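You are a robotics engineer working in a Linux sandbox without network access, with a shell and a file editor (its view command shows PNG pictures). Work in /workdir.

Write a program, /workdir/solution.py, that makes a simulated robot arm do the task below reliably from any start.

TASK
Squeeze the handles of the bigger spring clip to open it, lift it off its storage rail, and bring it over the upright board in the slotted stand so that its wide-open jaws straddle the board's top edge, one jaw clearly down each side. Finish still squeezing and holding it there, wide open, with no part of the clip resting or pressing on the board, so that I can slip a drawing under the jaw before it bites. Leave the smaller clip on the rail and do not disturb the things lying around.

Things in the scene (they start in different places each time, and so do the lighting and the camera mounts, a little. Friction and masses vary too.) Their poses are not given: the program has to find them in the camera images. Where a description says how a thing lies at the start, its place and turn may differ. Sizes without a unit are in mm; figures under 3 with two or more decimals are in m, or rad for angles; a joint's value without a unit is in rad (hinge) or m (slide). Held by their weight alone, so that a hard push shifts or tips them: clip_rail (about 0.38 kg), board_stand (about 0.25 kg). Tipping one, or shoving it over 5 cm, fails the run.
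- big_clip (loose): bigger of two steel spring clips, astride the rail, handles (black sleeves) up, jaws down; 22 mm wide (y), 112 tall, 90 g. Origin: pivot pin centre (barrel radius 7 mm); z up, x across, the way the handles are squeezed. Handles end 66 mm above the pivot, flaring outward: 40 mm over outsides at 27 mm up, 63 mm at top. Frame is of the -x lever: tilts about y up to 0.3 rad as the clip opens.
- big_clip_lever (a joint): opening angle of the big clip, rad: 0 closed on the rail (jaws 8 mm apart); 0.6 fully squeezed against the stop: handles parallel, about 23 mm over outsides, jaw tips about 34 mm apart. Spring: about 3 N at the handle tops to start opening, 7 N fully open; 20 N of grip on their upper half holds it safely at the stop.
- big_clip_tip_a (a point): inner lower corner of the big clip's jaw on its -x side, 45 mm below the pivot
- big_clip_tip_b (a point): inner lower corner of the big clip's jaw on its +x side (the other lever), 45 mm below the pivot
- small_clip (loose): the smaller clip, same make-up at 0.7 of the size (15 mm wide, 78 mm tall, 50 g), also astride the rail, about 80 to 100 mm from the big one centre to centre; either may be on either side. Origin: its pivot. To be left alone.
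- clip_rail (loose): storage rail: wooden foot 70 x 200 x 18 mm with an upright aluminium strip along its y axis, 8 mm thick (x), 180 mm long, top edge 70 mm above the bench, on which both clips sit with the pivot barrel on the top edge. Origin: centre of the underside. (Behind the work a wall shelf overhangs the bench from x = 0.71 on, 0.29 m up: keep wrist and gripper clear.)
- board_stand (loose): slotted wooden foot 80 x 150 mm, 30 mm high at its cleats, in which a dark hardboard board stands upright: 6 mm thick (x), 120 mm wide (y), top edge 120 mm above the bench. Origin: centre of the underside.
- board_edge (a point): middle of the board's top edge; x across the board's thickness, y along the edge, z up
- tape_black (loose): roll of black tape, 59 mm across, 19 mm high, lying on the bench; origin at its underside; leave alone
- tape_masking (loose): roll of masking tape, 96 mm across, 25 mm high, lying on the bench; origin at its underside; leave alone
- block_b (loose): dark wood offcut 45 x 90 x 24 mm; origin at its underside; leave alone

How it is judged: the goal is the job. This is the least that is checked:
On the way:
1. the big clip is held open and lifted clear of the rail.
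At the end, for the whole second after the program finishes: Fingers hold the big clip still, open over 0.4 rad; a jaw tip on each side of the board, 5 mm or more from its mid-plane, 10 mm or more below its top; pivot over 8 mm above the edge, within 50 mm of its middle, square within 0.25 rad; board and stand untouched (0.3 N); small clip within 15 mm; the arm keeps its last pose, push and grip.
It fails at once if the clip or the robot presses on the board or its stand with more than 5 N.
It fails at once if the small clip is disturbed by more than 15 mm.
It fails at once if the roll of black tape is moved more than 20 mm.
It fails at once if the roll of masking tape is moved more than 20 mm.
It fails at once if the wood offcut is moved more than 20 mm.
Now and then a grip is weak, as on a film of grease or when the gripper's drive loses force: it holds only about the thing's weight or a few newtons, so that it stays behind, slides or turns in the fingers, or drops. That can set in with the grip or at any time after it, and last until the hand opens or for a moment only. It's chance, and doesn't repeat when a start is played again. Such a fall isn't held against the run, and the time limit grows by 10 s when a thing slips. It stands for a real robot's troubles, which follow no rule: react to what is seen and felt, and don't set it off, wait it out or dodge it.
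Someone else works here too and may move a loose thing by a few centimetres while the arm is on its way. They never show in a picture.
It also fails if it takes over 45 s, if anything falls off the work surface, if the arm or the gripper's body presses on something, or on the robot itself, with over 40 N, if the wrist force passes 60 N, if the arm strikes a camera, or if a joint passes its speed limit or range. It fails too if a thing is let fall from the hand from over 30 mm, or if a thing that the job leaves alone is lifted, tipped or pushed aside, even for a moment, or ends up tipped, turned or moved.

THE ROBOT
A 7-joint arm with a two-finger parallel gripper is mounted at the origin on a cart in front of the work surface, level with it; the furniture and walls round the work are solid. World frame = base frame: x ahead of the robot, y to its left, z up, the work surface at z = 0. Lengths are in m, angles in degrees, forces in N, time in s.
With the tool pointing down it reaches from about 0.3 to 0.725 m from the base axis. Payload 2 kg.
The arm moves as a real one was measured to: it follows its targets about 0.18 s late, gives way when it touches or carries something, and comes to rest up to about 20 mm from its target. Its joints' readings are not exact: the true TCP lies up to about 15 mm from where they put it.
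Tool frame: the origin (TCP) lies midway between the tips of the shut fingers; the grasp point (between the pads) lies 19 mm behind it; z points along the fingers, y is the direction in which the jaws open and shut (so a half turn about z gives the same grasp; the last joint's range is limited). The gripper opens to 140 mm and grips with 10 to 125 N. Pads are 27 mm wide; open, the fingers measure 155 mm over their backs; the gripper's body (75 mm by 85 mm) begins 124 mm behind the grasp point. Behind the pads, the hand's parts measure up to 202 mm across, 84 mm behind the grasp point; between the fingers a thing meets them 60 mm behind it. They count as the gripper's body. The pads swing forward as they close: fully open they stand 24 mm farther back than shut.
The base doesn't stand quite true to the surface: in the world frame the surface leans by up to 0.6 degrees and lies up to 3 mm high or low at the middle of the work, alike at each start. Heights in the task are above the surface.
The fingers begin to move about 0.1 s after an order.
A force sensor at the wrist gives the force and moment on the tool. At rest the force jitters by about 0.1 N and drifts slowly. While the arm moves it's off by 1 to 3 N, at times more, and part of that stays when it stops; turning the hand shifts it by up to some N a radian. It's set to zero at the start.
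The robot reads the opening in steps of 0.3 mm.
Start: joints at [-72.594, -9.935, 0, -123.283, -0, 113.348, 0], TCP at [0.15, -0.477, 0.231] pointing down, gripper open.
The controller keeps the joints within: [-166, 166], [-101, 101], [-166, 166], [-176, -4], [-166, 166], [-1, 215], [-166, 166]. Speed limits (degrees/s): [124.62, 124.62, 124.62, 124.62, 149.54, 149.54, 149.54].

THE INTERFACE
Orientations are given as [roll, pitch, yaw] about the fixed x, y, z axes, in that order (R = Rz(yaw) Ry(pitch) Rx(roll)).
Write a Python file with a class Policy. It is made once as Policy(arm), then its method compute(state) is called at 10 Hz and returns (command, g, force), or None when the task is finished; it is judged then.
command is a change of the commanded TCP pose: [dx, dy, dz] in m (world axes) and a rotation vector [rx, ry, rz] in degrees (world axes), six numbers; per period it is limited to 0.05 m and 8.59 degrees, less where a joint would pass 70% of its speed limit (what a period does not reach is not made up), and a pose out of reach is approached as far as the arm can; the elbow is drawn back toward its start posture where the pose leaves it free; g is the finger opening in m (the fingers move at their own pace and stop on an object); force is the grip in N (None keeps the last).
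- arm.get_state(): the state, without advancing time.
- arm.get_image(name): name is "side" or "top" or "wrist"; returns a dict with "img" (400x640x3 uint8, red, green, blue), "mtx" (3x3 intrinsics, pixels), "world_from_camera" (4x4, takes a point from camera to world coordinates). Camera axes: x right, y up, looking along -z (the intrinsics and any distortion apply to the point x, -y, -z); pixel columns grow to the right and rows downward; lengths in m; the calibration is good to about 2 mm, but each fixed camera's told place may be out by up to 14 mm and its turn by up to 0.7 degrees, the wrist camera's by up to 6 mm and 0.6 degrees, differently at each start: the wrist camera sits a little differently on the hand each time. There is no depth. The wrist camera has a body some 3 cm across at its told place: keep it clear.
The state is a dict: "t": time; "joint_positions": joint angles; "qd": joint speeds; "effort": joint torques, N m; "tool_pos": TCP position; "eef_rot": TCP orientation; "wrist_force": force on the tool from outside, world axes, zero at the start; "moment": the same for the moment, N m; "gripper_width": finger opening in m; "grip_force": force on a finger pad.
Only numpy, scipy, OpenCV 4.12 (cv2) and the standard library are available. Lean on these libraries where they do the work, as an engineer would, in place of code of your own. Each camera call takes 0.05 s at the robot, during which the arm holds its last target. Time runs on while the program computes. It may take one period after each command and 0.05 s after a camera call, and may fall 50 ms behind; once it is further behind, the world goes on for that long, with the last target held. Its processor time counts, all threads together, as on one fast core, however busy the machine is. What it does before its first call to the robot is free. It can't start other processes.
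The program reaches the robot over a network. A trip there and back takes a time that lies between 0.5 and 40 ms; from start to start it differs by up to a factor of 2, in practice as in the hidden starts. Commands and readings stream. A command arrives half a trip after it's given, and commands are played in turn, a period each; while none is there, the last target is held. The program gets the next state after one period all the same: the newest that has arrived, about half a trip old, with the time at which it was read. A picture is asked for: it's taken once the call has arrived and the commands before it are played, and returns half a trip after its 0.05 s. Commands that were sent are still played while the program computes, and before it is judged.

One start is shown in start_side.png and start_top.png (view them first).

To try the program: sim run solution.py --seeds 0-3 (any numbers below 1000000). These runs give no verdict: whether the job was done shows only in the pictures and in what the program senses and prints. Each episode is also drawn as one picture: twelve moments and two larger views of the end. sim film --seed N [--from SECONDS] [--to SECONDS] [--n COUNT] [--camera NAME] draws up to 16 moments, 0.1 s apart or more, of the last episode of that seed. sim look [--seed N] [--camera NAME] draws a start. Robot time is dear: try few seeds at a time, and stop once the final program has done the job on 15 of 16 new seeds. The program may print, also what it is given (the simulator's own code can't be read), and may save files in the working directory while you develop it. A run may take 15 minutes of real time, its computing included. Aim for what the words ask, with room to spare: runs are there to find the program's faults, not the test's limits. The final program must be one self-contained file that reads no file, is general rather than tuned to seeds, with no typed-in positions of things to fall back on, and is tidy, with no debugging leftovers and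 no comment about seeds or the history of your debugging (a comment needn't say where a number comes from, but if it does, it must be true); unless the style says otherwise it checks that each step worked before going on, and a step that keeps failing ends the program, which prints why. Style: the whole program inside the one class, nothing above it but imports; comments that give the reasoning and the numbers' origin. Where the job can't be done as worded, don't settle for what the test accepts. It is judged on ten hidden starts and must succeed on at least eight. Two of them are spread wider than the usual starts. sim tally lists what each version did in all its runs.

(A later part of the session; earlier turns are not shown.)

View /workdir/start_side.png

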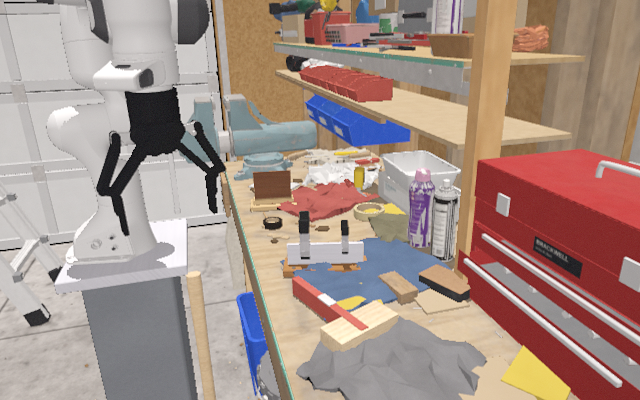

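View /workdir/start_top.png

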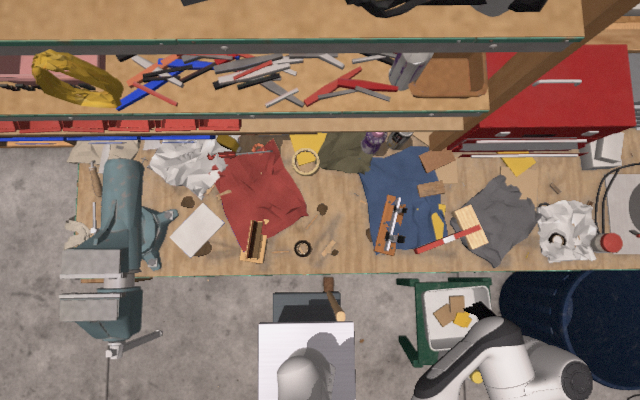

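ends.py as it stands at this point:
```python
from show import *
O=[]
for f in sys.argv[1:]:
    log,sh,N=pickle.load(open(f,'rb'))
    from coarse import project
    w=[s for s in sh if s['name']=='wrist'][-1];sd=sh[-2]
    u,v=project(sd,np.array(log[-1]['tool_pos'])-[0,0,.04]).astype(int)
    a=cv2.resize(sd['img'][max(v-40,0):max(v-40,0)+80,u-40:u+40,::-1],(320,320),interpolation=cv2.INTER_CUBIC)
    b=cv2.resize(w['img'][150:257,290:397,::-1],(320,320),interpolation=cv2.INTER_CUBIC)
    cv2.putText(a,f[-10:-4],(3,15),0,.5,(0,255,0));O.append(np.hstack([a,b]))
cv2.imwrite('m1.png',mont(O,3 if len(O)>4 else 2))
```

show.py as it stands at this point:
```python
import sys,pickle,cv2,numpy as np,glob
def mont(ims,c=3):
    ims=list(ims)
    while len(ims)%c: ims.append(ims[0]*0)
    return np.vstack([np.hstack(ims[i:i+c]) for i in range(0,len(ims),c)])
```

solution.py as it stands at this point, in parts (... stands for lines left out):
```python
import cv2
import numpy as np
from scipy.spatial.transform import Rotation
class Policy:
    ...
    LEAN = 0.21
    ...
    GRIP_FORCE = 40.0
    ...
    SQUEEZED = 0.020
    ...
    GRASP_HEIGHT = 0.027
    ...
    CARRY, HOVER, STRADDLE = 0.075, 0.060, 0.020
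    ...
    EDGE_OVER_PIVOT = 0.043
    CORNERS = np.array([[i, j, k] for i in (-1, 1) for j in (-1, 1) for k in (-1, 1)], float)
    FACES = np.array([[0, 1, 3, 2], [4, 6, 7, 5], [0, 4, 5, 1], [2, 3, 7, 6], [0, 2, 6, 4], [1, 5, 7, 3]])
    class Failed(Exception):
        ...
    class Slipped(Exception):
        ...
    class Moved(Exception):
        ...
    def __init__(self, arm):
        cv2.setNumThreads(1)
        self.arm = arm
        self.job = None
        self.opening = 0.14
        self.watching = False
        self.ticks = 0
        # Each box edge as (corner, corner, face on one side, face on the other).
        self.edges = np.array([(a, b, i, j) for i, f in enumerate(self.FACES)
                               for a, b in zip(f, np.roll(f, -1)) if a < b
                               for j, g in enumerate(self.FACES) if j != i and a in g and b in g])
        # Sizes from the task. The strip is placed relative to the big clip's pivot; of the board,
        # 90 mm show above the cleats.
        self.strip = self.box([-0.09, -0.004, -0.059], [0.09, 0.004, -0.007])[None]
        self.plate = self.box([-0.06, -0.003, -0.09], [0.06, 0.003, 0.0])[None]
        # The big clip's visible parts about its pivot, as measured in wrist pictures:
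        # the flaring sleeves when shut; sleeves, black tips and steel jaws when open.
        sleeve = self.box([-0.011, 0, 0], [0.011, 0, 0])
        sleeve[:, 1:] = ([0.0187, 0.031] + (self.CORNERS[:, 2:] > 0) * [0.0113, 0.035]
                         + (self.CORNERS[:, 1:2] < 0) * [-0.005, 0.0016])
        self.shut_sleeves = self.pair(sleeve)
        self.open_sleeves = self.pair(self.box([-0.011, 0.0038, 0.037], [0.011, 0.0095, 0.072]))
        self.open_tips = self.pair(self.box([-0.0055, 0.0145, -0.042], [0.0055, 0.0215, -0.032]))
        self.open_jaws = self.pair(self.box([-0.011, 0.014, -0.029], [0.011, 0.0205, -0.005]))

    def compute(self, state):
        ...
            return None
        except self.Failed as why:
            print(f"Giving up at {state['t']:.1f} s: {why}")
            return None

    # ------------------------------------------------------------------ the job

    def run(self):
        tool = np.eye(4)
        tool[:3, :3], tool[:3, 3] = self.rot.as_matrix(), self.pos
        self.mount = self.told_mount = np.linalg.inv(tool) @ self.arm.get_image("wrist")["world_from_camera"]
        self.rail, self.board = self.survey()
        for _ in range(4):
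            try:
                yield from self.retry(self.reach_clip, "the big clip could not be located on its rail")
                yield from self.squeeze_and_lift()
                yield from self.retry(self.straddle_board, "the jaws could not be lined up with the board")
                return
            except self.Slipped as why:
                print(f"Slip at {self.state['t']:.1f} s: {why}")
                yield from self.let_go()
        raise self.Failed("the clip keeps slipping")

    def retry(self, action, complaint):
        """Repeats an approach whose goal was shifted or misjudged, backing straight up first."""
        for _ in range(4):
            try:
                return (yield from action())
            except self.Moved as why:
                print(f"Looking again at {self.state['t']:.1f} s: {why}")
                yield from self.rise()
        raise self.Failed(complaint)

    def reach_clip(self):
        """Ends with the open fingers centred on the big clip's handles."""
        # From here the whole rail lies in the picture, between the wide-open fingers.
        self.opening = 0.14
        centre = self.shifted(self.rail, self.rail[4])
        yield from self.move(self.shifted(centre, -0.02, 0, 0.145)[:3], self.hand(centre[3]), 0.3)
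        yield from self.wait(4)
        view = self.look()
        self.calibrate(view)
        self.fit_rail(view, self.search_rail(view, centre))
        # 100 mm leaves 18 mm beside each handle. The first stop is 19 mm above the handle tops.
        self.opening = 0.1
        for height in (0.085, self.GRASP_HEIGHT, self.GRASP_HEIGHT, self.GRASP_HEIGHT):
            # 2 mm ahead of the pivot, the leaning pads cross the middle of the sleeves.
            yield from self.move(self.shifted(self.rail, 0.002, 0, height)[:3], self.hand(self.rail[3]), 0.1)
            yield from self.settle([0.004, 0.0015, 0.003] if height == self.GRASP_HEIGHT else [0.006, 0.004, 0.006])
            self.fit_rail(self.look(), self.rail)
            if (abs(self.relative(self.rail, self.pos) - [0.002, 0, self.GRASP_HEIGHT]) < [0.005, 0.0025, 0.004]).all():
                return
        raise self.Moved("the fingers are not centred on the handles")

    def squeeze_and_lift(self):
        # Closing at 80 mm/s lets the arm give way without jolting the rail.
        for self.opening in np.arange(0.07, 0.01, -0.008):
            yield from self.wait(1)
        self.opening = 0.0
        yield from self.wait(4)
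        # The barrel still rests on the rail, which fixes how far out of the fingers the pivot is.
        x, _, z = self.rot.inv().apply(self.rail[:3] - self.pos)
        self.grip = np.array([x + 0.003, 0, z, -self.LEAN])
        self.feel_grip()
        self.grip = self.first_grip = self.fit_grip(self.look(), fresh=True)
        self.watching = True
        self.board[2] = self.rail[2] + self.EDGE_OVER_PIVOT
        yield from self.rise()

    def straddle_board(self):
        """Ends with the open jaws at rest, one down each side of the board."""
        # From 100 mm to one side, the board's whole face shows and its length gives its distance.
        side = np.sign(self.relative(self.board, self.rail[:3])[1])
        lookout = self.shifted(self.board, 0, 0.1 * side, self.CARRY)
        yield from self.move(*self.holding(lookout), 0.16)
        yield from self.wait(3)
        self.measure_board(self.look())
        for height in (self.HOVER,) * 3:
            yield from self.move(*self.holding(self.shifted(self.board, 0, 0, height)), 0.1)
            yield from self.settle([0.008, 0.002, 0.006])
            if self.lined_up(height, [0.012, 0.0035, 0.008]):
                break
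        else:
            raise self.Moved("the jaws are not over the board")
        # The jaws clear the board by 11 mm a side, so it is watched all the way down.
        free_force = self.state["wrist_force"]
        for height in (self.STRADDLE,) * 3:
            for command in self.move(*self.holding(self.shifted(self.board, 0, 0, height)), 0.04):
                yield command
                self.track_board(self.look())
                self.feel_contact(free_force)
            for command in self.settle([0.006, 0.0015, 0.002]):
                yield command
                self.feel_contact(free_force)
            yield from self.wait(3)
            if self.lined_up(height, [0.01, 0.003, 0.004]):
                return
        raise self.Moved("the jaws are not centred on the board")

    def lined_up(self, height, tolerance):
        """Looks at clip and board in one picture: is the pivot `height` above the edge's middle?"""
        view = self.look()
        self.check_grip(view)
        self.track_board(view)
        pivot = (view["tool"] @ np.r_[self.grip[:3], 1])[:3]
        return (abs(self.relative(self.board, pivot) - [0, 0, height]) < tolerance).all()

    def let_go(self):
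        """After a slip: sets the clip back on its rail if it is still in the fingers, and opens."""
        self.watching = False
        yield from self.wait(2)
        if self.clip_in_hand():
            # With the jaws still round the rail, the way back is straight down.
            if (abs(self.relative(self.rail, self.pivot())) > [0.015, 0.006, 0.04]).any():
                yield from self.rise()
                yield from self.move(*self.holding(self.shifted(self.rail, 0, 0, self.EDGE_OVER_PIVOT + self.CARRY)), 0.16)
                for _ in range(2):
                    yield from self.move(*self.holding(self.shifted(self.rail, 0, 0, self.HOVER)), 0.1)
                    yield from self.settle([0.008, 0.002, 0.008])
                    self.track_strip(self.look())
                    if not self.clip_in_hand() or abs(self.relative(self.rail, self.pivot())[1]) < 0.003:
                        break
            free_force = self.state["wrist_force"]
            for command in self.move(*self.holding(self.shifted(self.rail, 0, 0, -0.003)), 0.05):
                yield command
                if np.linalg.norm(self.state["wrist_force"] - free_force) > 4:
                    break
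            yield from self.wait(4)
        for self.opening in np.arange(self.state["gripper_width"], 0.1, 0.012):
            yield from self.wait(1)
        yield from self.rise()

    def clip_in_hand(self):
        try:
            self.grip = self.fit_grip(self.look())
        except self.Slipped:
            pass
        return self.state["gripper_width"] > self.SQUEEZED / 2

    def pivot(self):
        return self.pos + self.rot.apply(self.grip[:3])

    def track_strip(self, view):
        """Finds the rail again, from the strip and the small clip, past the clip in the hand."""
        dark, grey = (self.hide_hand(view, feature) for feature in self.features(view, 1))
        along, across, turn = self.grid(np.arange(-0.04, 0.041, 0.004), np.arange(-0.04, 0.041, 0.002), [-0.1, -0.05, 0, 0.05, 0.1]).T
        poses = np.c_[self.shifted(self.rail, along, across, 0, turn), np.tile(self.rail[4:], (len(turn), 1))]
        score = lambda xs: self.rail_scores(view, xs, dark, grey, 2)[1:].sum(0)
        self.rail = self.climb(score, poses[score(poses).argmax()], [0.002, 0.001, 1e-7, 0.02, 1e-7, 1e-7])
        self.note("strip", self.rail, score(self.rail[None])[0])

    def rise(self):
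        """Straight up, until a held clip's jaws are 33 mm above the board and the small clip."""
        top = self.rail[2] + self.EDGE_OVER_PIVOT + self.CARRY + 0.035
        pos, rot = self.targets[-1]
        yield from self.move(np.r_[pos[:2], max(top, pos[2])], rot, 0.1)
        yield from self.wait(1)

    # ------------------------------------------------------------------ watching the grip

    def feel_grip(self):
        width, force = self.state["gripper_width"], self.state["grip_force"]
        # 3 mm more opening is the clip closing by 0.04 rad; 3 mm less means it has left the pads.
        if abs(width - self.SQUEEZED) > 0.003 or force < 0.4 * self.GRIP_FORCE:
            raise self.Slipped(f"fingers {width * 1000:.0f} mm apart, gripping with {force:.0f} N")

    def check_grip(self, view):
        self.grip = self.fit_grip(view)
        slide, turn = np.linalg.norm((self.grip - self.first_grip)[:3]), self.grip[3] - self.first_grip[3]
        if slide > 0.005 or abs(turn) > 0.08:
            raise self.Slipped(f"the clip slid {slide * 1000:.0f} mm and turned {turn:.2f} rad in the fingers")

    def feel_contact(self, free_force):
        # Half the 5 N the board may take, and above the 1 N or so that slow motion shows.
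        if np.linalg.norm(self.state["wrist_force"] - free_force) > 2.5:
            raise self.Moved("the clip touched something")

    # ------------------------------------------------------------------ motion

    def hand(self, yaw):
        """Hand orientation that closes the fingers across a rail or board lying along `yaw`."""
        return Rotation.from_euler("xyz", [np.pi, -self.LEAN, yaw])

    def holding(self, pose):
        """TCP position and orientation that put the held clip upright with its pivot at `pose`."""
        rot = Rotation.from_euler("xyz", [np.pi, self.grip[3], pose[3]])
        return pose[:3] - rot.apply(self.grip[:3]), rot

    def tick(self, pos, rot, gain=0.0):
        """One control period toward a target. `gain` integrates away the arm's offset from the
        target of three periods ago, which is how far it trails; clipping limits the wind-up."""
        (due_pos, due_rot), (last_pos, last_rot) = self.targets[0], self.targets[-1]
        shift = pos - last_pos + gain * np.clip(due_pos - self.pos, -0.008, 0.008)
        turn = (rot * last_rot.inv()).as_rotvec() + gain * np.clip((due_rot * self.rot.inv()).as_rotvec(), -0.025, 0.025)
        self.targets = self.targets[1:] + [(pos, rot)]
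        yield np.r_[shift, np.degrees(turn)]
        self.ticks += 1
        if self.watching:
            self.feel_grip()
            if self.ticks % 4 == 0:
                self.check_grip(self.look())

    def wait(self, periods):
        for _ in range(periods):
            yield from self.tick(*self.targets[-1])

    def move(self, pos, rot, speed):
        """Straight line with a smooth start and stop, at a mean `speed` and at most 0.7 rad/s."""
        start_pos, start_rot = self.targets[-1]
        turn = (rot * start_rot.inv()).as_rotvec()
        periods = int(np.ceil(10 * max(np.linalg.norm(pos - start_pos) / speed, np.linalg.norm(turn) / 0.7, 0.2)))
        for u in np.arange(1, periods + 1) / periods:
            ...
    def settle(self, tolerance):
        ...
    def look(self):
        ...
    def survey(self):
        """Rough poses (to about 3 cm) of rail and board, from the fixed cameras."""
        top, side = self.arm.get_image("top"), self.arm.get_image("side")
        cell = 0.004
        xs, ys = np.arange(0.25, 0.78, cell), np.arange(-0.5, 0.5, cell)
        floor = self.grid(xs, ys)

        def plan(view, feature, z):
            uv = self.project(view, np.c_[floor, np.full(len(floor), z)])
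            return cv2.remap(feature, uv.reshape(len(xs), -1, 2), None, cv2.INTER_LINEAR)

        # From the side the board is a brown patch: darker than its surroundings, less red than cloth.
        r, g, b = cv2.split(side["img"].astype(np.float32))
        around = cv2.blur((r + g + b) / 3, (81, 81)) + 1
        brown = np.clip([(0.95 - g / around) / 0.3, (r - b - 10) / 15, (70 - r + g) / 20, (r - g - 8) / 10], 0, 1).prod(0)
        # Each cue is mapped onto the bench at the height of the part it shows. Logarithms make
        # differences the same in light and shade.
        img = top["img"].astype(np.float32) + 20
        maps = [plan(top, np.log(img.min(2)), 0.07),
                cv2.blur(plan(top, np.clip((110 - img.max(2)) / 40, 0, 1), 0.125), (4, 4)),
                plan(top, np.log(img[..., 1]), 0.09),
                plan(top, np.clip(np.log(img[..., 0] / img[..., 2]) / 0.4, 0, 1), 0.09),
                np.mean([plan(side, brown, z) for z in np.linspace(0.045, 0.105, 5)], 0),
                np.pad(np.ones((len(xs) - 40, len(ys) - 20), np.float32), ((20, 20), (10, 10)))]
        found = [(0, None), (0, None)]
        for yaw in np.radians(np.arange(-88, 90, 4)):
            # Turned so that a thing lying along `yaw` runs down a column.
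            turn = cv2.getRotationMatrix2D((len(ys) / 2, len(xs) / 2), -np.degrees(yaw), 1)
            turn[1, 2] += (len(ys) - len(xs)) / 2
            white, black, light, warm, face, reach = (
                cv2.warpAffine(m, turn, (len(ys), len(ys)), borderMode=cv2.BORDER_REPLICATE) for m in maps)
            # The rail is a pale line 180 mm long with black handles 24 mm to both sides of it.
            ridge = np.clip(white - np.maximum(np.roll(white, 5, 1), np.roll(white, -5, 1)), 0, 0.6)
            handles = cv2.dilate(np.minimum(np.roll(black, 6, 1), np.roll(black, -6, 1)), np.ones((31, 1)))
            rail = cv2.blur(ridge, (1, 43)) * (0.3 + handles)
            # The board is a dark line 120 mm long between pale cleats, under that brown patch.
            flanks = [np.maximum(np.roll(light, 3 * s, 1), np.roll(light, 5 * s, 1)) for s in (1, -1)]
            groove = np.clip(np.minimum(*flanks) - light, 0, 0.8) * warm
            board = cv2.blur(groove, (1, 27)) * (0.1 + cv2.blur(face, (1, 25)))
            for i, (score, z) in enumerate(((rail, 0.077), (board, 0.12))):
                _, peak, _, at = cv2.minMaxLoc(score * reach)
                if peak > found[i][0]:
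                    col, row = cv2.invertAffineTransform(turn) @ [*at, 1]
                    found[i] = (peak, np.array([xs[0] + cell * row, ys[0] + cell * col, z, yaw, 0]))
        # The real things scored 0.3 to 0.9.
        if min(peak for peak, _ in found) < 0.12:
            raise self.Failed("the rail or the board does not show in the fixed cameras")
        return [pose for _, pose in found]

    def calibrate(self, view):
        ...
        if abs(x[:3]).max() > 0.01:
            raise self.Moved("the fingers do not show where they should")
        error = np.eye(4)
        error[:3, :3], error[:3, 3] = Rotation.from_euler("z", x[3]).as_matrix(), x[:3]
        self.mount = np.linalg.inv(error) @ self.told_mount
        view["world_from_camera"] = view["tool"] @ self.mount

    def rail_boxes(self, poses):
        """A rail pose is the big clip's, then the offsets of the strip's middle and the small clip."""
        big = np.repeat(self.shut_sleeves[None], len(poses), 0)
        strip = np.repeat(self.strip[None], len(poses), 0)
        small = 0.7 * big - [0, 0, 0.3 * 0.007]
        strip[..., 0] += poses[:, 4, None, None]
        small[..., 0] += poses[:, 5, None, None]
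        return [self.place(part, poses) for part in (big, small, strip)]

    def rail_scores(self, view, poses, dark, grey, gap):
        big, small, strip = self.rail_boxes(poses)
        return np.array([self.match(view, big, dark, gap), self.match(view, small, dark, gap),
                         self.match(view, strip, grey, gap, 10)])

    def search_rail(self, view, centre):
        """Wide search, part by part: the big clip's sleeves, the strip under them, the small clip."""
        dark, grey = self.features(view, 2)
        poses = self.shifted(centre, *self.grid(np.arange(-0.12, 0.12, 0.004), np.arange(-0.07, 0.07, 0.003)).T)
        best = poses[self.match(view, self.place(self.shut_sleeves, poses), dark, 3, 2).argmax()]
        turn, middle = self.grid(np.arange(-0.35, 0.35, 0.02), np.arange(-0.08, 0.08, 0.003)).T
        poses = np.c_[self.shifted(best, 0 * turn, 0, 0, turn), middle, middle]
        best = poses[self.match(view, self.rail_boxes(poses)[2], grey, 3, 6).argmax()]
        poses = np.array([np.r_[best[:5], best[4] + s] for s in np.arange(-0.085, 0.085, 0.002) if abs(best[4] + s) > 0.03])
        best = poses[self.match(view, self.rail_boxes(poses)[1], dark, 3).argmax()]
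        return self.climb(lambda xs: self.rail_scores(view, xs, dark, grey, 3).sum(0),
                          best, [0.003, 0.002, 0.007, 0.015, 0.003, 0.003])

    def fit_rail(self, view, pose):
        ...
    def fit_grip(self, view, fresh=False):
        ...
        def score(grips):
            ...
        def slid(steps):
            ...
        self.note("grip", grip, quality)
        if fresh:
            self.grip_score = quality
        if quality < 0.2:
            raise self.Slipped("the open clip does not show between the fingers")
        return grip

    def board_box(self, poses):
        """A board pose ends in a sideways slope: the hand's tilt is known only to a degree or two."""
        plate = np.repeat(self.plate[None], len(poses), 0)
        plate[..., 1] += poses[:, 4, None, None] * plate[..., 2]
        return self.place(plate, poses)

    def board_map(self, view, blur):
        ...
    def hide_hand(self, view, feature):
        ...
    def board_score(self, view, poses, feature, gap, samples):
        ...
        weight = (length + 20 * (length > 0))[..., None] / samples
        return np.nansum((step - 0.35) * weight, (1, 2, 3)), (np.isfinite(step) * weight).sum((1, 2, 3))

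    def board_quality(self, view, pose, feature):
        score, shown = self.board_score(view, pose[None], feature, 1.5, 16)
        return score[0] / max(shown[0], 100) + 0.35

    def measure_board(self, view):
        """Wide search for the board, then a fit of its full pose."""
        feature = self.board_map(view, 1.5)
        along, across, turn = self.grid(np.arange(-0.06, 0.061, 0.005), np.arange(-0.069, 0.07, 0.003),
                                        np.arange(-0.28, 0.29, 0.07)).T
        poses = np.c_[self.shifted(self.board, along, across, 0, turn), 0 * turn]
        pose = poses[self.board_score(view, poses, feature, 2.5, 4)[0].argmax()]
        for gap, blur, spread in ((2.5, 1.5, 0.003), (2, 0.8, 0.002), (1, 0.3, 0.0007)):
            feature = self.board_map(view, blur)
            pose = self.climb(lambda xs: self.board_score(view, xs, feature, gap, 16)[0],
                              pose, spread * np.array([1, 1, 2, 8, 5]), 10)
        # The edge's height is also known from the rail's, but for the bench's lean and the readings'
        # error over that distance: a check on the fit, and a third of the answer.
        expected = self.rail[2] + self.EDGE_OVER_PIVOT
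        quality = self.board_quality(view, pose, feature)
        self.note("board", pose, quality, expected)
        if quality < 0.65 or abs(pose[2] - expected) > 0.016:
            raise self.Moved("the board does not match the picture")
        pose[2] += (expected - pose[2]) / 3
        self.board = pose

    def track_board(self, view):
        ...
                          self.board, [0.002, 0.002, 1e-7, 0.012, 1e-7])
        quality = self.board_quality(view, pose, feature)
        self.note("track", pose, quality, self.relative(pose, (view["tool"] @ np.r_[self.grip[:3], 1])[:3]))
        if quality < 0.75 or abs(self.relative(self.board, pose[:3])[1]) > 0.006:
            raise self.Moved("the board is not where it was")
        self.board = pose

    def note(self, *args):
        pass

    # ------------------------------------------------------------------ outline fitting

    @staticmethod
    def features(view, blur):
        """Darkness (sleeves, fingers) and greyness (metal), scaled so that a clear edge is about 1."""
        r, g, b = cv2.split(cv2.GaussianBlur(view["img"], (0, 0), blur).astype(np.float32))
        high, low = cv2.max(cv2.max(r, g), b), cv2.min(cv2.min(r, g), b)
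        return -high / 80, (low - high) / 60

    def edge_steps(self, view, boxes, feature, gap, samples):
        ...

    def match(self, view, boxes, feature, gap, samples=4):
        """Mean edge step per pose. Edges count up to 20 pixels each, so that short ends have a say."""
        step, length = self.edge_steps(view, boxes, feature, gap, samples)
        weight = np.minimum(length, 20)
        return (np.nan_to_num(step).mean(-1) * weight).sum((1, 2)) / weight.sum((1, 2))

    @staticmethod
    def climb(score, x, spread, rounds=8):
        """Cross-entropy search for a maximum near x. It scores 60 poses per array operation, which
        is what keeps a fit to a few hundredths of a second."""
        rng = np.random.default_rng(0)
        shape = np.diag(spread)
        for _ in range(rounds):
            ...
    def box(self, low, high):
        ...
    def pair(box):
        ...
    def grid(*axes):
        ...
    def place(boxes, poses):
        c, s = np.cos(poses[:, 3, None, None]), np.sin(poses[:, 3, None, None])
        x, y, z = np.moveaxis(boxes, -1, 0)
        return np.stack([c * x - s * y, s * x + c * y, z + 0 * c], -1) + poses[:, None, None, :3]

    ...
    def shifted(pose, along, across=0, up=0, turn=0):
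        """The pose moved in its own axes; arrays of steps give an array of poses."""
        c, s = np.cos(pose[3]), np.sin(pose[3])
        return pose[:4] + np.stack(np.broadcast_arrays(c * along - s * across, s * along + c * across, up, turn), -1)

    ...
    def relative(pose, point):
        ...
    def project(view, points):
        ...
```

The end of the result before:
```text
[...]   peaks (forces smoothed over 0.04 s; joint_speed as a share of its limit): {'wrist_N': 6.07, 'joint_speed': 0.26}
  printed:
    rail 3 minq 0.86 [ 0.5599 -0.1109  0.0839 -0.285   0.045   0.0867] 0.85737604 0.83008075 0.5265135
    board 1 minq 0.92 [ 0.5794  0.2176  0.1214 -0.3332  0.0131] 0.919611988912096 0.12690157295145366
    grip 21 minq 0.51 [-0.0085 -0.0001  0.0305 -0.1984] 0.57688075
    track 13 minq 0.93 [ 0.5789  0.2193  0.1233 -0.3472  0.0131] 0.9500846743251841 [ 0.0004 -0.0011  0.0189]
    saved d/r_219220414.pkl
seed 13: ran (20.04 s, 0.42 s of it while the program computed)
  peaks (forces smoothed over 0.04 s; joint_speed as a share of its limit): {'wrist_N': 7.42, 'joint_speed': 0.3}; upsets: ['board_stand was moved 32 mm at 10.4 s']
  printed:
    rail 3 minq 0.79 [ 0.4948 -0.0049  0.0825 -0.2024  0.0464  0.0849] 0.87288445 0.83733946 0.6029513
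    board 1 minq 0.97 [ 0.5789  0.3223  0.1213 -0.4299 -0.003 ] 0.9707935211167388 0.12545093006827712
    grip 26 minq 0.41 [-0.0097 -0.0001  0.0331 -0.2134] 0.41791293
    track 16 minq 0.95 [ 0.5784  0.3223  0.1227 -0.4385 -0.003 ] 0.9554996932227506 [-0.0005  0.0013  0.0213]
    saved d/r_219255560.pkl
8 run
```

```bash
cd /workdir; python3 ends.py d/r_*; python3 -c "
from show import *
np.set_printoptions(precision=4,suppress=True,linewidth=200)
for f,a,b in (('d/r_219182279.pkl',14,18.2),('d/r_219159636.pkl',12,17)):
  log,sh,N=pickle.load(open(f,'rb'))
  for n in N:
    if n[2]!='grip' and a<n[1]<b: print(*n)
log,sh,N=pickle.load(open('d/r_219182279.pkl','rb'))
for l in log:
  if 15.5<l['t']<18.2: print('%.2f'%l['t'],l['ref'],l['tool_pos'].round(4),l['wrist_force'].round(2))
"
```

View /workdir/m1.png

```text
24 15.12 track [ 0.5584 -0.2744  0.1241 -0.1057  0.0141] 0.9624237967421331 [0.0042 0.0004 0.0571]
25 15.29 track [ 0.5586 -0.2744  0.1241 -0.1094  0.0141] 0.9615961916343241 [0.0042 0.0002 0.0571]
26 15.47 track [ 0.5582 -0.2743  0.1241 -0.1068  0.0141] 0.9563639724670491 [0.0044 0.0001 0.0566]
28 15.72 track [ 0.5594 -0.2745  0.1241 -0.11    0.0141] 0.9636477431347914 [0.0026 0.0001 0.0553]
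29 15.89 track [ 0.5579 -0.2741  0.1241 -0.1027  0.0141] 0.951373915748425 [ 0.0036 -0.0001  0.0531]
30 16.07 track [ 0.5596 -0.2745  0.1241 -0.1127  0.0141] 0.9659549408968566 [0.0009 0.0001 0.0493]
31 16.25 track [ 0.5591 -0.2743  0.1241 -0.1096  0.0141] 0.96144486008006 [0.0003 0.0001 0.045 ]
33 16.49 track [ 0.5588 -0.2742  0.1241 -0.1076  0.0141] 0.9626033274930716 [-0.0011  0.0001  0.0389]
34 16.67 track [ 0.5586 -0.274   0.1241 -0.106   0.0141] 0.9640612777340652 [-0.002   0.0002  0.0351]
35 16.85 track [ 0.5491 -0.2661  0.1241 -0.1439  0.0141] 0.8579338506252131 [ 0.008  -0.0065  0.0302]
20 12.87 track [0.4626 0.0473 0.1214 0.3797 0.0208] 0.9439383707422161 [-0.0014 -0.0006  0.0603]
21 13.03 track [0.4632 0.0472 0.1214 0.3711 0.0208] 0.9388733246888942 [-0.0019  0.0002  0.0604]
22 13.2 track [0.4618 0.0471 0.1214 0.3813 0.0208] 0.9415097767761624 [-0.0004  0.0003  0.0599]
23 13.38 track [0.4627 0.0472 0.1214 0.3758 0.0208] 0.9421713712581102 [-0.0013  0.0009  0.0583]
25 13.61 track [0.4624 0.0476 0.1214 0.384  0.0208] 0.9474199477649242 [-0.0018  0.0011  0.0547]
26 13.78 track [0.4627 0.0477 0.1214 0.3821 0.0208] 0.9432040206120923 [-0.0023  0.0013  0.0519]
27 13.94 track [0.4619 0.0477 0.1214 0.385  0.0208] 0.9424579464810792 [-0.0022  0.0014  0.0479]
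28 14.11 track [0.4626 0.0479 0.1214 0.3787 0.0208] 0.9471368833145885 [-0.0037  0.0019  0.0433]
30 14.34 track [0.4456 0.0373 0.1214 0.3456 0.0208] 0.8977439949134954 [0.0154 0.0064 0.0368]
31 14.51 track [0.4437 0.0375 0.1214 0.3795 0.0208] 0.9493328415773307 [0.0176 0.0051 0.0331]
32 14.68 track [0.4437 0.0376 0.1214 0.3824 0.0208] 0.9485336068173084 [0.0177 0.005  0.0291]
33 14.85 track [0.444  0.0374 0.1214 0.374  0.0208] 0.9440156616514608 [0.0175 0.0057 0.026 ]
38 16.58 track [0.4439 0.0378 0.1214 0.3793 0.0208] 0.9465849062777427 [0.0172 0.0029 0.0165]
39 16.75 track [0.4438 0.0379 0.1214 0.3834 0.0208] 0.9438536424458916 [0.0173 0.0026 0.0166]
40 16.92 track [0.4439 0.0377 0.1214 0.3803 0.0208] 0.9419424742437508 [0.0171 0.0026 0.0166]
15.72 [ 0.5639 -0.2737  0.2083] [ 0.5643 -0.2746  0.2149] [ 0.85  0.28 -1.11]
15.89 [ 0.5633 -0.2739  0.203 ] [ 0.5639 -0.2746  0.2128] [ 0.87  0.26 -0.7 ]
16.07 [ 0.5628 -0.2741  0.1976] [ 0.5632 -0.2746  0.2092] [ 0.65  0.07 -0.95]
16.25 [ 0.5622 -0.2743  0.1923] [ 0.5623 -0.2745  0.2049] [ 0.51  0.03 -0.64]
16.49 [ 0.5617 -0.2745  0.1876] [ 0.5608 -0.2744  0.1986] [ 0.55  0.65 -1.19]
16.67 [ 0.5613 -0.2746  0.1838] [ 0.5599 -0.274   0.1949] [ 0.49  0.18 -1.08]
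16.85 [ 0.5613 -0.2746  0.1888] [ 0.5593 -0.2741  0.1901] [ 0.51  0.19 -1.22]
17.02 [ 0.5613 -0.2746  0.2009] [ 0.5588 -0.2742  0.1857] [ 0.53  0.04 -0.79]
17.12 [ 0.5613 -0.2746  0.2153] [ 0.5585 -0.2743  0.1846] [ 0.75  0.78 -1.09]
17.30 [ 0.5613 -0.2746  0.2273] [ 0.5603 -0.275   0.1877] [ 0.68  0.14 -1.21]
17.40 [ 0.5613 -0.2746  0.2324] [ 0.5632 -0.2764  0.1932] [ 1.06  1.01 -1.91]
17.50 [ 0.5613 -0.2746  0.2324] [ 0.566  -0.2772  0.2027] [ 0.33 -0.86 -1.79]
17.60 [ 0.5619 -0.2691  0.2325] [ 0.5673 -0.2771  0.2144] [ 0.1  -0.1  -0.78]
17.78 [ 0.5634 -0.2548  0.2328] [ 0.5679 -0.2769  0.2276] [ 0.32  0.48 -0.27]
17.88 [ 0.5655 -0.2354  0.2331] [ 0.568  -0.2761  0.2284] [ 0.29 -0.31 -0.99]
17.98 [ 0.5678 -0.2142  0.2336] [ 0.5699 -0.2719  0.2283] [ 0.39 -0.92 -1.18]
18.08 [ 0.5699 -0.1947  0.2339] [ 0.574  -0.2613  0.2282] [ 1.13 -1.31 -0.75]
```

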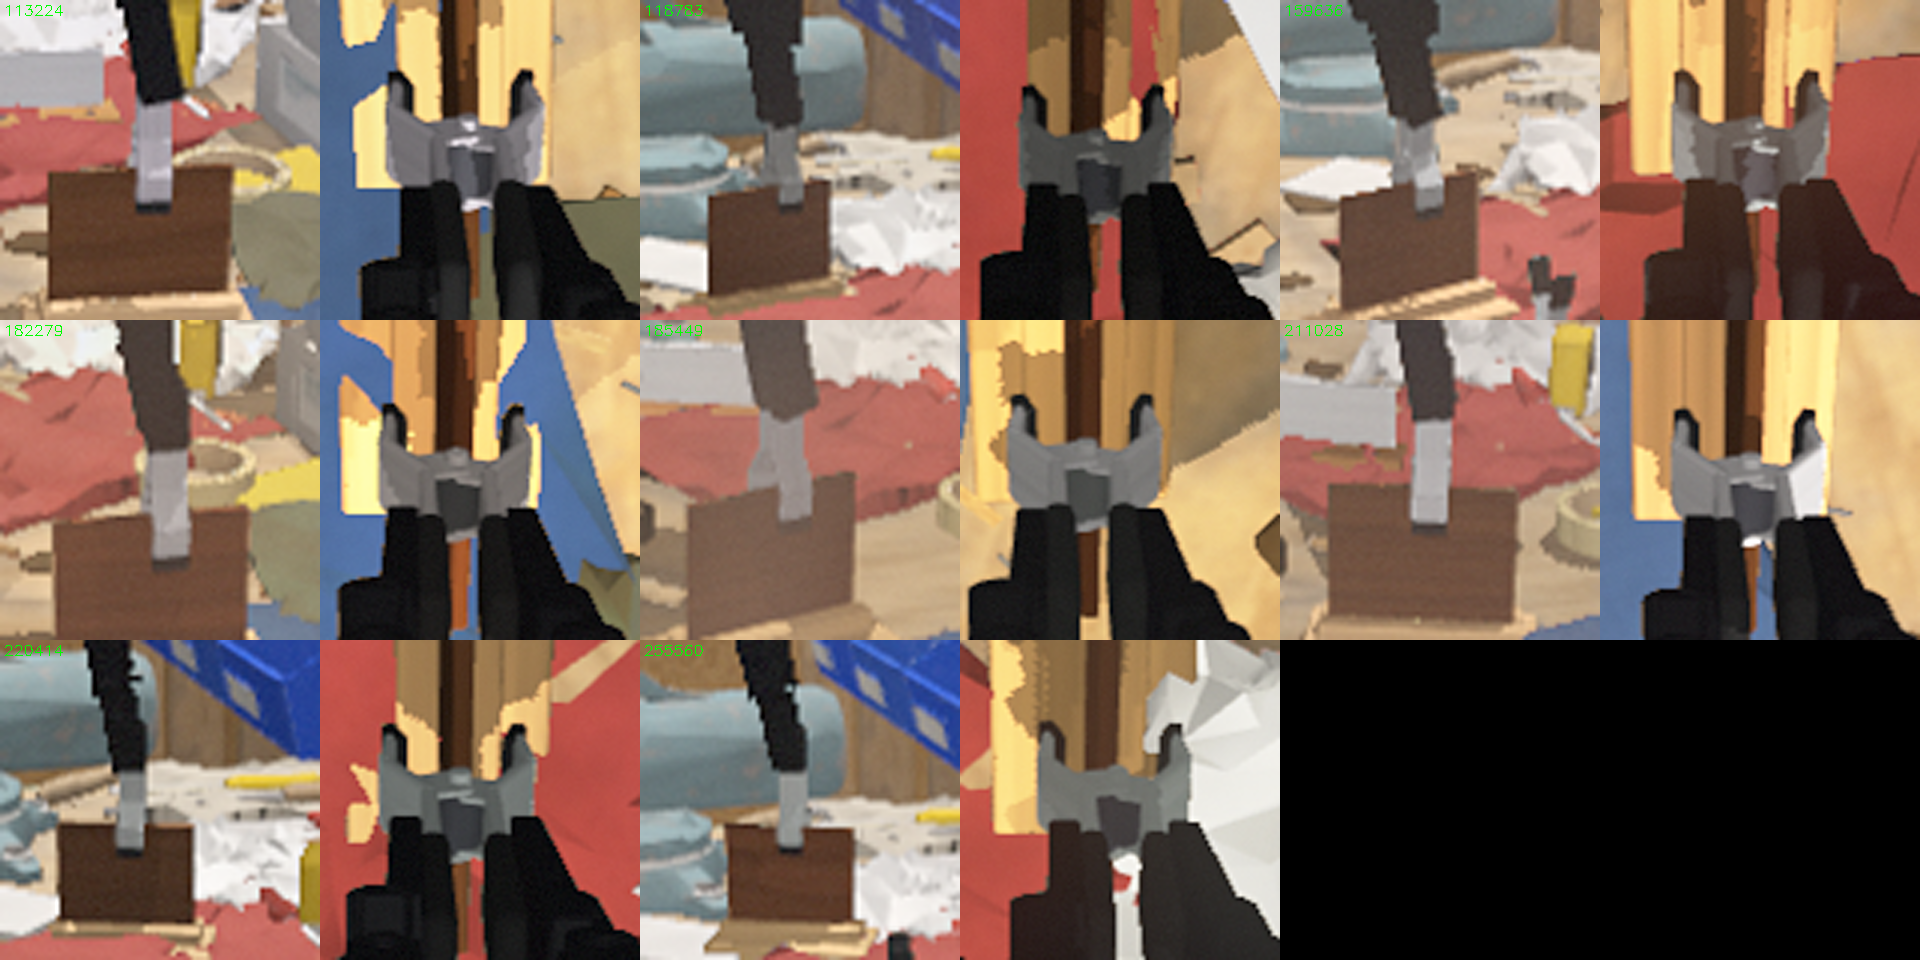

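```bash
cd /workdir; python3 - <<'E'
s=open('solution.py').read()
def between(s,a,b,new):
    i=s.index(a);j=s.index(b,i);return s[:i]+new+s[j:]
s=between(s,'    def run(self):','    # ------------------------------------------------------------------ motion','''    def run(self):
        tool = np.eye(4)
        tool[:3, :3], tool[:3, 3] = self.rot.as_matrix(), self.pos
        self.mount = self.told_mount = np.linalg.inv(tool) @ self.arm.get_image("wrist")["world_from_camera"]
        self.rail, self.board = self.survey()
        for _ in range(3):
            try:
                yield from self.retry(self.reach_clip, "the big clip cannot be found on its rail")
                yield from self.squeeze_and_lift()
                yield from self.retry(self.straddle_board, "the jaws cannot be lined up with the board")
                return
            except self.Slipped as why:
                print(f"Slip at {self.state['t']:.1f} s: {why}")
                yield from self.put_back()
        raise self.Failed("the clip keeps slipping")

    def retry(self, approach, complaint):
        """Repeats an approach whose goal was shifted or misjudged, backing straight up first."""
        for _ in range(3):
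            try:
                return (yield from approach())
            except self.Moved as why:
                print(f"Looking again at {self.state['t']:.1f} s: {why}")
                yield from self.rise()
        raise self.Failed(complaint)

    def reach_clip(self):
        """Ends with the wide-open fingers centred on the big clip's handles, 38 mm clear of each."""
        # From here the whole rail lies in the picture, between the fingers.
        centre = self.shifted(self.rail, self.rail[4])
        yield from self.move(self.shifted(centre, -0.02, 0, 0.145)[:3], self.hand(centre[3]), 0.3)
        yield from self.wait(4)
        view = self.look()
        self.calibrate(view)
        self.fit_rail(view, self.search_rail(view, centre))
        # A second look from just above the handles, then down beside them.
        yield from self.move(self.grasp_point() + [0, 0, 0.05], self.hand(self.rail[3]), 0.1)
        yield from self.wait(4)
        self.fit_rail(self.look(), self.rail)
        free_force = self.state["wrist_force"]
        for _ in range(3):
            for command in self.move(self.grasp_point(), self.hand(self.rail[3]), 0.08):
                yield command
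                # Motion alone shows up to 3 N.
                self.feel_contact(free_force, 6)
            yield from self.settle([0.004, 0.0015, 0.003])
            self.fit_rail(self.look(), self.rail)
            error = self.relative(self.rail, self.pos) - self.relative(self.rail, self.grasp_point())
            if (abs(error) < [0.005, 0.003, 0.004]).all():
                return
        raise self.Moved("the fingers are not centred on the handles")

    def grasp_point(self):
        # 2 mm ahead of an upright clip, the leaning pads cross the sleeves 45 mm above the pivot.
        raised, tilt = self.rail[6:]
        return self.shifted(self.rail, 0.002 + 0.045 * np.sin(tilt), 0, raised + self.GRASP_HEIGHT)[:3]

    def squeeze_and_lift(self):
        # Quickly to the handle tops (63 mm), then at 80 mm/s, so the arm can give way.
        self.opening = 0.07
        yield from self.wait(3)
        for self.opening in np.arange(0.07, 0.01, -0.008):
            yield from self.wait(1)
        self.opening = 0.0
        # A clip that hung high on the rail is lowered until its barrel rests on the edge. That
        # fixes how far out of the fingers the pivot is; the picture gives the rest.
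        raised, tilt = self.rail[6:]
        pos, rot = self.targets[-1]
        yield from self.move(pos - [0, 0, max(raised, 0)], rot, 0.05)
        yield from self.wait(3)
        x, _, z = self.rot.inv().apply(self.rail[:3] - self.pos)
        self.grip = self.first_grip = np.array([x + 0.003, 0, z, -self.LEAN - tilt])
        self.slip = np.zeros(2)
        self.feel_grip()
        self.measure_grip(self.look())
        self.watching = True
        # A short trial lift, with the jaws still round the rail: a weak grip shows here, where
        # the clip has nowhere to fall.
        pos, rot = self.targets[-1]
        yield from self.move(pos + [0, 0, 0.025], rot, 0.07)
        yield from self.wait(3)
        self.check_grip(self.look())
        yield from self.rise()

    def straddle_board(self):
        """Ends with the open jaws at rest, one down each side of the board."""
        # From 100 mm to one side the board's whole face shows, and its length gives its distance.
        # The rail's side is on the way; the other is used if that would crowd the shelves.
        self.board[2] = self.rail[2] + self.EDGE_OVER_PIVOT
        side = np.sign(self.relative(self.board, self.rail[:3])[1])
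        lookouts = self.shifted(self.board, 0, np.array([0.1, -0.1]) * side, self.CARRY)
        lookout = lookouts[0 if lookouts[0, 0] < 0.62 else lookouts[:, 0].argmin()]
        yield from self.move(*self.holding(lookout), 0.16)
        yield from self.wait(3)
        self.measure_board(self.look())
        yield from self.move(*self.holding(self.shifted(self.board, 0, 0, self.HOVER)), 0.1)
        yield from self.wait(4)
        # The jaws clear the board by 11 mm a side and the stand may be shifted at any moment, so
        # the way down is steered by a picture of clip and board in every period.
        free_force = self.state["wrist_force"]
        height, steady = self.HOVER, 0
        for _ in range(60):
            view = self.look()
            self.check_grip(view)
            self.track_board(view)
            # Half the 5 N the board may take; motion this slow shows about 1 N.
            self.feel_contact(free_force, 2.5)
            along, across, above = self.relative(self.board, (view["tool"] @ np.r_[self.grip[:3], 1])[:3])
            if abs(across) > 0.013:
                raise self.Moved("the board is not between the jaws")
            if abs(along) < 0.012 and abs(across) < 0.0025 and abs(above - self.STRADDLE) < 0.003:
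                # Five good pictures in a row, with the target left alone, show the arm at rest.
                steady += 1
                if steady == 5:
                    return
                yield from self.wait(1)
                continue
            steady = 0
            # Down only while centred; otherwise the height is held until it is.
            height = np.clip(height - 0.0045 if abs(across) < 0.0045 else above, self.STRADDLE, self.HOVER)
            pos, rot = self.holding(self.shifted(self.board, 0, 0, height))
            last = self.targets[-1][0]
            yield from self.tick(last + np.clip(pos - last, -0.008, 0.008), rot, gain=0.25)
        raise self.Moved("the jaws do not come to rest round the board")

    def put_back(self):
        """After a slip the grip is not to be trusted. If the clip is still in the fingers it is set
        back on its rail, the one place where it stands upright; then the hand opens for a new grip."""
        self.watching = False
        self.disturbed = True
        # With the jaws still round the rail, the way back is straight down.
        if (abs(self.relative(self.rail, self.pivot())) > [0.02, 0.008, 0.04]).any():
            yield from self.rise()
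            if self.still_held():
                yield from self.move(*self.holding(self.shifted(self.rail, 0, 0, self.EDGE_OVER_PIVOT + self.CARRY)), 0.16)
            for _ in range(3):
                if not self.still_held():
                    break
                yield from self.move(*self.holding(self.shifted(self.rail, 0, 0, self.HOVER + 0.005)), 0.1)
                yield from self.settle([0.008, 0.002, 0.008])
                self.track_strip(self.look())
                if (abs(self.relative(self.rail, self.pivot())[:2]) < [0.01, 0.003]).all():
                    break
        if self.still_held():
            # Down until the barrel presses on the rail.
            free_force = self.state["wrist_force"]
            for command in self.move(*self.holding(self.shifted(self.rail, 0, 0, -0.005)), 0.045):
                yield command
                if self.state["wrist_force"][2] - free_force[2] > 4:
                    break
            yield from self.wait(4)
        for self.opening in np.arange(self.state["gripper_width"], 0.075, 0.01):
            yield from self.wait(1)
        self.opening = 0.14
        yield from self.wait(2)
        yield from self.rise()

    def rise(self):
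        """Straight up, until a held clip's jaws are 33 mm above the board and the small clip."""
        # The target runs ahead of the arm, so on the way down it first has to jump back above it.
        pos, rot = self.targets[-1]
        pos = np.r_[pos[:2], np.clip(self.pos[2] + 0.005, pos[2], pos[2] + 0.03)]
        yield from self.tick(pos, rot)
        top = self.rail[2] + self.EDGE_OVER_PIVOT + self.CARRY + self.GRASP_HEIGHT + 0.006
        yield from self.move(np.r_[pos[:2], max(top, pos[2])], rot, 0.1)
        yield from self.wait(2)

    # ------------------------------------------------------------------ watching the grip

    def squeezed(self):
        # 3 mm more opening is the clip closing by 0.04 rad; 3 mm less means it has left the pads.
        return abs(self.state["gripper_width"] - self.SQUEEZED) < 0.003

    def feel_grip(self):
        width, force = self.state["gripper_width"], self.state["grip_force"]
        if not self.squeezed() or force < 0.4 * self.GRIP_FORCE:
            raise self.Slipped(f"fingers {width * 1000:.0f} mm apart, gripping with {force:.0f} N")

    def check_grip(self, view):
        self.unseen = 0
        self.track_grip(view)
        slide, turn = self.slip
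        # Smaller shifts are simply steered for.
        if abs(slide) > 0.005 or abs(turn) > 0.08:
            raise self.Slipped(f"the clip slid {slide * 1000:.0f} mm and turned {turn:.2f} rad in the fingers")

    def still_held(self):
        """Is anything left between the pads? If the clip is still open, its pose is refreshed."""
        if self.squeezed():
            self.track_grip(self.look())
        return self.state["gripper_width"] > self.SQUEEZED / 2

    def feel_contact(self, free_force, limit):
        if np.linalg.norm(self.state["wrist_force"] - free_force) > limit:
            raise self.Moved("something was touched on the way down")

    def pivot(self):
        return self.pos + self.rot.apply(self.grip[:3])

''')
s=s.replace('''        """TCP position and orientation that put the held clip upright with its pivot at `pose`."""
        rot = Rotation.from_euler("xyz", [np.pi, self.grip[3], pose[3]])''','''        """TCP position and orientation that put the held clip upright with its pivot at `pose`."""
        # Even for a clip that has turned in the fingers, the wrist never leans toward the shelves.
        rot = Rotation.from_euler("xyz", [np.pi, np.clip(self.grip[3], -0.55, -0.1), pose[3]])''')
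s=s.replace('''        self.ticks += 1
        if self.watching:
            self.feel_grip()
            if self.ticks % 4 == 0:
                self.check_grip(self.look())''','''        # A held clip is felt in every period and looked at in every fourth.
        if self.watching:
            self.feel_grip()
            self.unseen += 1
            if self.unseen >= 4:
                self.check_grip(self.look())''').replace("        self.ticks = 0\n","        self.unseen = 0\n        self.disturbed = False\n")
s=s.replace('''z, yaw, 0]))''','''z, yaw]))''').replace('''        return [pose for _, pose in found]''','''        return np.r_[found[0][1], np.zeros(4)], np.r_[found[1][1], 0]''')
s=between(s,'    def rail_boxes(self','    def rail_scores','''    def rail_boxes(self, poses):
        """A rail pose is that of the big clip's pivot when seated; then the offsets of the strip's
        middle and of the small clip; then how far the big clip is raised, and its tilt along the rail."""
        middle, other, raised, tilt = poses[:, 4:].T[..., None, None]
        x, y, z = np.moveaxis(self.shut_sleeves, -1, 0)
        big = self.points(x * np.cos(tilt) + z * np.sin(tilt), y, z * np.cos(tilt) - x * np.sin(tilt) + raised)
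        # The small clip's smaller barrel lowers its pivot by 2 mm.
        small = self.points(0.7 * x + other, 0.7 * y, 0.7 * z - 0.002)
        x, y, z = np.moveaxis(self.strip, -1, 0)
        return [self.place(part, poses) for part in (big, small, self.points(x + middle, y, z))]

''')
s=between(s,'    def search_rail(self','    def board_box','''    def rail_spread(self, size):
        """Search widths for a rail pose. Only after a slip can the clip be raised or tilted."""
        loose = 1 if self.disturbed else 1e-5
        return size * np.array([1, 1, 2, 5, 1, 1, 2 * loose, 25 * loose])

    def search_rail(self, view, centre):
        """Wide search, part by part: the big clip's sleeves, the strip under them, the small clip."""
        dark, grey = self.features(view, 2)
        poses = self.shifted(centre, *self.grid(np.arange(-0.12, 0.12, 0.004), np.arange(-0.07, 0.07, 0.003)).T)
        best = poses[self.match(view, self.place(self.shut_sleeves, poses), dark, 3, 2).argmax()]
        turn, middle = self.grid(np.arange(-0.35, 0.35, 0.02), np.arange(-0.08, 0.08, 0.003)).T
        poses = np.c_[self.shifted(best, 0, 0, 0, turn), middle, np.zeros((len(turn), 3))]
        best = poses[self.match(view, self.rail_boxes(poses)[2], grey, 3, 6).argmax()]
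        poses = np.array([np.r_[best[:5], other, 0, 0] for other in best[4] + np.arange(-0.085, 0.085, 0.002)
                          if abs(other) > 0.03])
        best = poses[self.match(view, self.rail_boxes(poses)[1], dark, 3).argmax()]
        return self.climb(lambda xs: self.rail_scores(view, xs, dark, grey, 3).sum(0), best, self.rail_spread(0.003), 12)

    def fit_rail(self, view, pose):
        # The strip counts most: its length gives the distance.
        for gap, blur, size in ((2, 1.2, 0.002), (1, 0.6, 0.0007)):
            dark, grey = self.features(view, blur)
            pose = self.climb(lambda xs: [1, 0.5, 1.5] @ self.rail_scores(view, xs, dark, grey, gap),
                              pose, self.rail_spread(size), 16 if self.disturbed else 8)
        big, small, strip = self.rail_scores(view, pose[None], dark, grey, 1.5)[:, 0]
        self.note("rail", pose, big, small, strip)
        # True fits scored over 0.65 on the big clip, 0.65 on the small one and 0.35 on the strip.
        if big < 0.5 or small < 0.3 or strip < 0.2:
            raise self.Moved("rail and clips do not match the picture")
        self.rail = pose

    def track_strip(self, view):
        """Finds the rail again, from the strip and the small clip, past the clip in the hand."""
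        dark, grey = (self.hide_hand(view, feature) for feature in self.features(view, 1))

        def score(poses):
            return self.rail_scores(view, poses, dark, grey, 2)[1:].sum(0)

        along, across, turn = self.grid(np.arange(-0.04, 0.041, 0.005), np.arange(-0.04, 0.041, 0.002), [-0.07, 0, 0.07]).T
        poses = np.c_[self.shifted(self.rail, along, across, 0, turn), np.tile(self.rail[4:], (len(turn), 1))]
        pose = self.climb(score, poses[score(poses).argmax()], [0.002, 0.001, 1e-7, 0.02] + [1e-7] * 4)
        self.note("strip", pose, score(pose[None])[0], score(self.rail[None])[0])
        # If too little of it shows, the rail is best assumed to be where it was left.
        if score(pose[None])[0] > 0.3:
            self.rail = pose

    def grip_score(self, view, grips, dark, grey):
        """A grip is the held clip's pivot in the tool frame, then the hand's pitch with it upright."""
        in_tool = dict(view, world_from_camera=self.mount)
        c, s = np.cos(grips[:, 3, None, None]), np.sin(grips[:, 3, None, None])
        total = 0
        for part, feature in ((self.open_sleeves, dark), (self.open_tips, dark), (self.open_jaws, grey)):
            x, y, z = np.moveaxis(part, -1, 0)
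            boxes = self.points(c * x - s * z, -y, -s * x - c * z) + grips[:, None, None, :3]
            total = total + self.match(in_tool, boxes, feature, 1.5, 5)
        return total / 3

    def measure_grip(self, view):
        """Where the freshly squeezed clip sits between the pads, given how far out of them it is."""
        dark, grey = self.features(view, 0.8)
        grips = self.grip + self.grid(np.arange(-0.012, 0.012, 0.001), [0], [0], np.arange(-0.2, 0.2, 0.02))
        grip = grips[self.grip_score(view, grips, dark, grey).argmax()]
        grip = self.climb(lambda xs: self.grip_score(view, xs, dark, grey), grip, [0.001, 0.001, 1e-7, 0.01])
        quality = self.grip_score(view, grip[None], dark, grey)[0]
        self.note("grip", grip, quality)
        # A properly held clip scored 0.4 to 0.6, depending on what lay behind it.
        if quality < 0.2:
            raise self.Slipped("the open clip does not show between the fingers")
        self.grip = self.first_grip = grip

    def track_grip(self, view):
        """Updates how far the clip has slid along itself and turned since it was squeezed."""
        dark, grey = self.features(view, 0.8)

        def best_of(slips):
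            # The turn is about the middle of the sleeves, 55 mm above the pivot.
            slide, old, new = slips[:, 0], self.first_grip[3], self.first_grip[3] + slips[:, 1]
            x = slide * np.sin(old) + 0.055 * (np.sin(new) - np.sin(old))
            z = slide * np.cos(old) + 0.055 * (np.cos(new) - np.cos(old))
            grips = self.first_grip + self.points(x, 0, z, new - old)
            scores = self.grip_score(view, grips, dark, grey)
            return scores.max(), slips[scores.argmax()], grips[scores.argmax()]

        found = best_of(self.slip + self.grid(np.arange(-0.003, 0.0031, 0.001), np.arange(-0.03, 0.031, 0.01)))
        if found[0] < 0.4:
            # A dull background lowers every score; only a clearly better pose means a sudden slip.
            wide = best_of(self.grid(np.arange(-0.009, 0.036, 0.0015), np.arange(-0.6, 0.6, 0.025)))
            if wide[0] > found[0] + 0.05:
                found = wide
        quality, self.slip, self.grip = found
        self.note("grip", self.grip, quality, self.slip)

''')
s=between(s,'    def measure_board(self','    def note(self','''    def search_board(self, view, turns):
        """The best board pose within 6 or 7 cm of the last known one, at the same height."""
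        along, across, turn = self.grid(np.arange(-0.06, 0.061, 0.005), np.arange(-0.069, 0.07, 0.003), turns).T
        poses = np.c_[self.shifted(self.board, along, across, 0, turn), np.full(len(turn), self.board[4])]
        return poses[self.board_score(view, poses, self.board_map(view, 1.5), 2.5, 4)[0].argmax()]

    def measure_board(self, view):
        """The board's full pose, from a picture that shows its face."""
        pose = self.search_board(view, np.arange(-0.28, 0.29, 0.07))
        for gap, blur, size in ((2.5, 1.5, 0.003), (2, 0.8, 0.002), (1, 0.3, 0.0007)):
            feature = self.board_map(view, blur)
            pose = self.climb(lambda xs: self.board_score(view, xs, feature, gap, 16)[0],
                              pose, size * np.array([1, 1, 2, 8, 5]), 10)
        # The edge's height also follows from the rail's, but for the bench's lean and the readings'
        # error over that distance: a check on the fit, and a third of the answer.
        expected = self.rail[2] + self.EDGE_OVER_PIVOT
        quality = self.board_quality(view, pose, feature)
        self.note("board", pose, quality, expected)
        if quality < 0.7 or abs(pose[2] - expected) > 0.018:
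            raise self.Moved("the board does not match the picture")
        pose[2] += (expected - pose[2]) / 3
        self.board = pose

    def track_board(self, view):
        """Follows the board's place and direction from above, where its height cannot be judged."""
        feature = self.board_map(view, 0.6)

        def refined(pose):
            pose = self.climb(lambda xs: self.board_score(view, xs, feature, 1.5, 12)[0],
                              pose, [0.002, 0.002, 1e-7, 0.012, 1e-7])
            return self.board_quality(view, pose, feature), pose

        quality, pose = refined(self.board)
        # True fits scored about 0.9 or more; less than that suggests the stand has been shifted.
        if quality < 0.87:
            quality, pose = max((quality, pose), refined(self.search_board(view, [-0.07, 0, 0.07])), key=lambda fit: fit[0])
        self.note("track", pose, quality, self.relative(pose, (view["tool"] @ np.r_[self.grip[:3], 1])[:3]))
        if quality < 0.7:
            raise self.Moved("the board is not where it was")
        self.board = pose

''')
s=s.replace('''    @staticmethod
    def place(boxes, poses):''','''    @staticmethod
    def points(*coordinates):
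        return np.stack(np.broadcast_arrays(*coordinates), -1)

    def place(self, boxes, poses):''').replace("np.stack([c * x - s * y, s * x + c * y, z + 0 * c], -1)","self.points(c * x - s * y, s * x + c * y, z)")
s=s.replace('''    @staticmethod
    def shifted(pose,''','''    def shifted(self, pose,''').replace("np.stack(np.broadcast_arrays(c * along - s * across, s * along + c * across, up, turn), -1)","self.points(c * along - s * across, s * along + c * across, up, turn)")
open('solution.py','w').write(s)
E
mv d/r_* old/; cat solution.py wrap.py > dev.py; sim run dev.py --seeds 2,8,9,14 | grep -v drawn
```

```text
seed 2: ran (19.07 s, 0.37 s of it while the program computed)
  peaks (forces smoothed over 0.04 s; joint_speed as a share of its limit): {'wrist_N': 5.81, 'joint_speed': 0.38}; upsets: ['board_stand was moved 19 mm at 15.7 s']
  printed:
    rail 3 minq 0.90 [ 0.5326  0.2374  0.0786 -0.358  -0.0427 -0.09   -0.     -0.    ] 0.8952578 0.8253336 0.79358405
    board 1 minq 0.99 [ 0.4747 -0.0568  0.1234 -0.4029 -0.0018] 0.9887703691158637 0.12157264383427217
    grip 30 minq 0.54 [-0.011   0.0001  0.0302 -0.211 ] 0.5455943 [0. 0.]
    track 16 minq 0.96 [ 0.4858 -0.0666  0.1228 -0.4037 -0.0018] 0.9570237233498137 [-0.0046 -0.0001  0.0204]
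    saved d/r_219591468.pkl
seed 8: ran (20.66 s, 0.5 s of it while the program computed)
  peaks (forces smoothed over 0.04 s; joint_speed as a share of its limit): {'wrist_N': 7.58, 'joint_speed': 0.42}; upsets: ['board_stand was moved 16 mm at 17.6 s']
  printed:
    rail 3 minq 0.89 [ 0.4248  0.2663  0.0792  0.2728  0.0467  0.0852 -0.     -0.    ] 0.9126453 0.922952 0.64822143
    board 1 minq 0.97 [ 0.5626 -0.2729  0.1248 -0.1194  0.0154] 0.9695757887466823 0.12221957527289004
    grip 36 minq 0.48 [-0.0099 -0.      0.0345 -0.23  ] 0.5247386 [0. 0.]
    track 18 minq 0.89 [ 0.5461 -0.2647  0.124  -0.1084  0.0154] 0.9523635306499068 [ 0.0048 -0.0001  0.0184]
    saved d/r_219619267.pkl
seed 9: ran (17.23 s, 0.33 s of it while the program computed)
  peaks (forces smoothed over 0.04 s; joint_speed as a share of its limit): {'wrist_N': 6.2, 'joint_speed': 0.27}; upsets: ['board_stand was moved 22 mm at 14.4 s']
  printed:
    rail 3 minq 0.66 [ 0.5848 -0.1329  0.0824  0.256  -0.0383 -0.0835 -0.     -0.    ] 0.6575387 0.7380214 0.56383467
    board 1 minq 0.94 [0.462  0.046  0.1195 0.3829 0.02  ] 0.9432076939142812 0.12539063082352067
    grip 28 minq 0.48 [-0.0111 -0.0002  0.0314 -0.2321] 0.544352 [0.   0.01]
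    track 16 minq 0.82 [0.4425 0.0369 0.1215 0.3787 0.02  ] 0.9100307905917543 [0.0065 0.0023 0.0194]
    saved d/r_219599124.pkl
seed 14: ran (19.18 s, 0.62 s of it while the program computed)
  peaks (forces smoothed over 0.04 s; joint_speed as a share of its limit): {'wrist_N': 1.03, 'joint_speed': 0.24}
  printed:
    Looking again at 6.2 s: rail and clips do not match the picture
    Looking again at 11.2 s: rail and clips do not match the picture
    Looking again at 16.1 s: rail and clips do not match the picture
    Giving up at 17.7 s: the big clip cannot be found on its rail
    rail 9 minq 0.62 [ 0.5075 -0.3137  0.0826  0.32    0.0488  0.0928 -0.     -0.    ] 0.654144 0.68868536 0.17010944
    saved d/r_219550946.pkl
4 run
```

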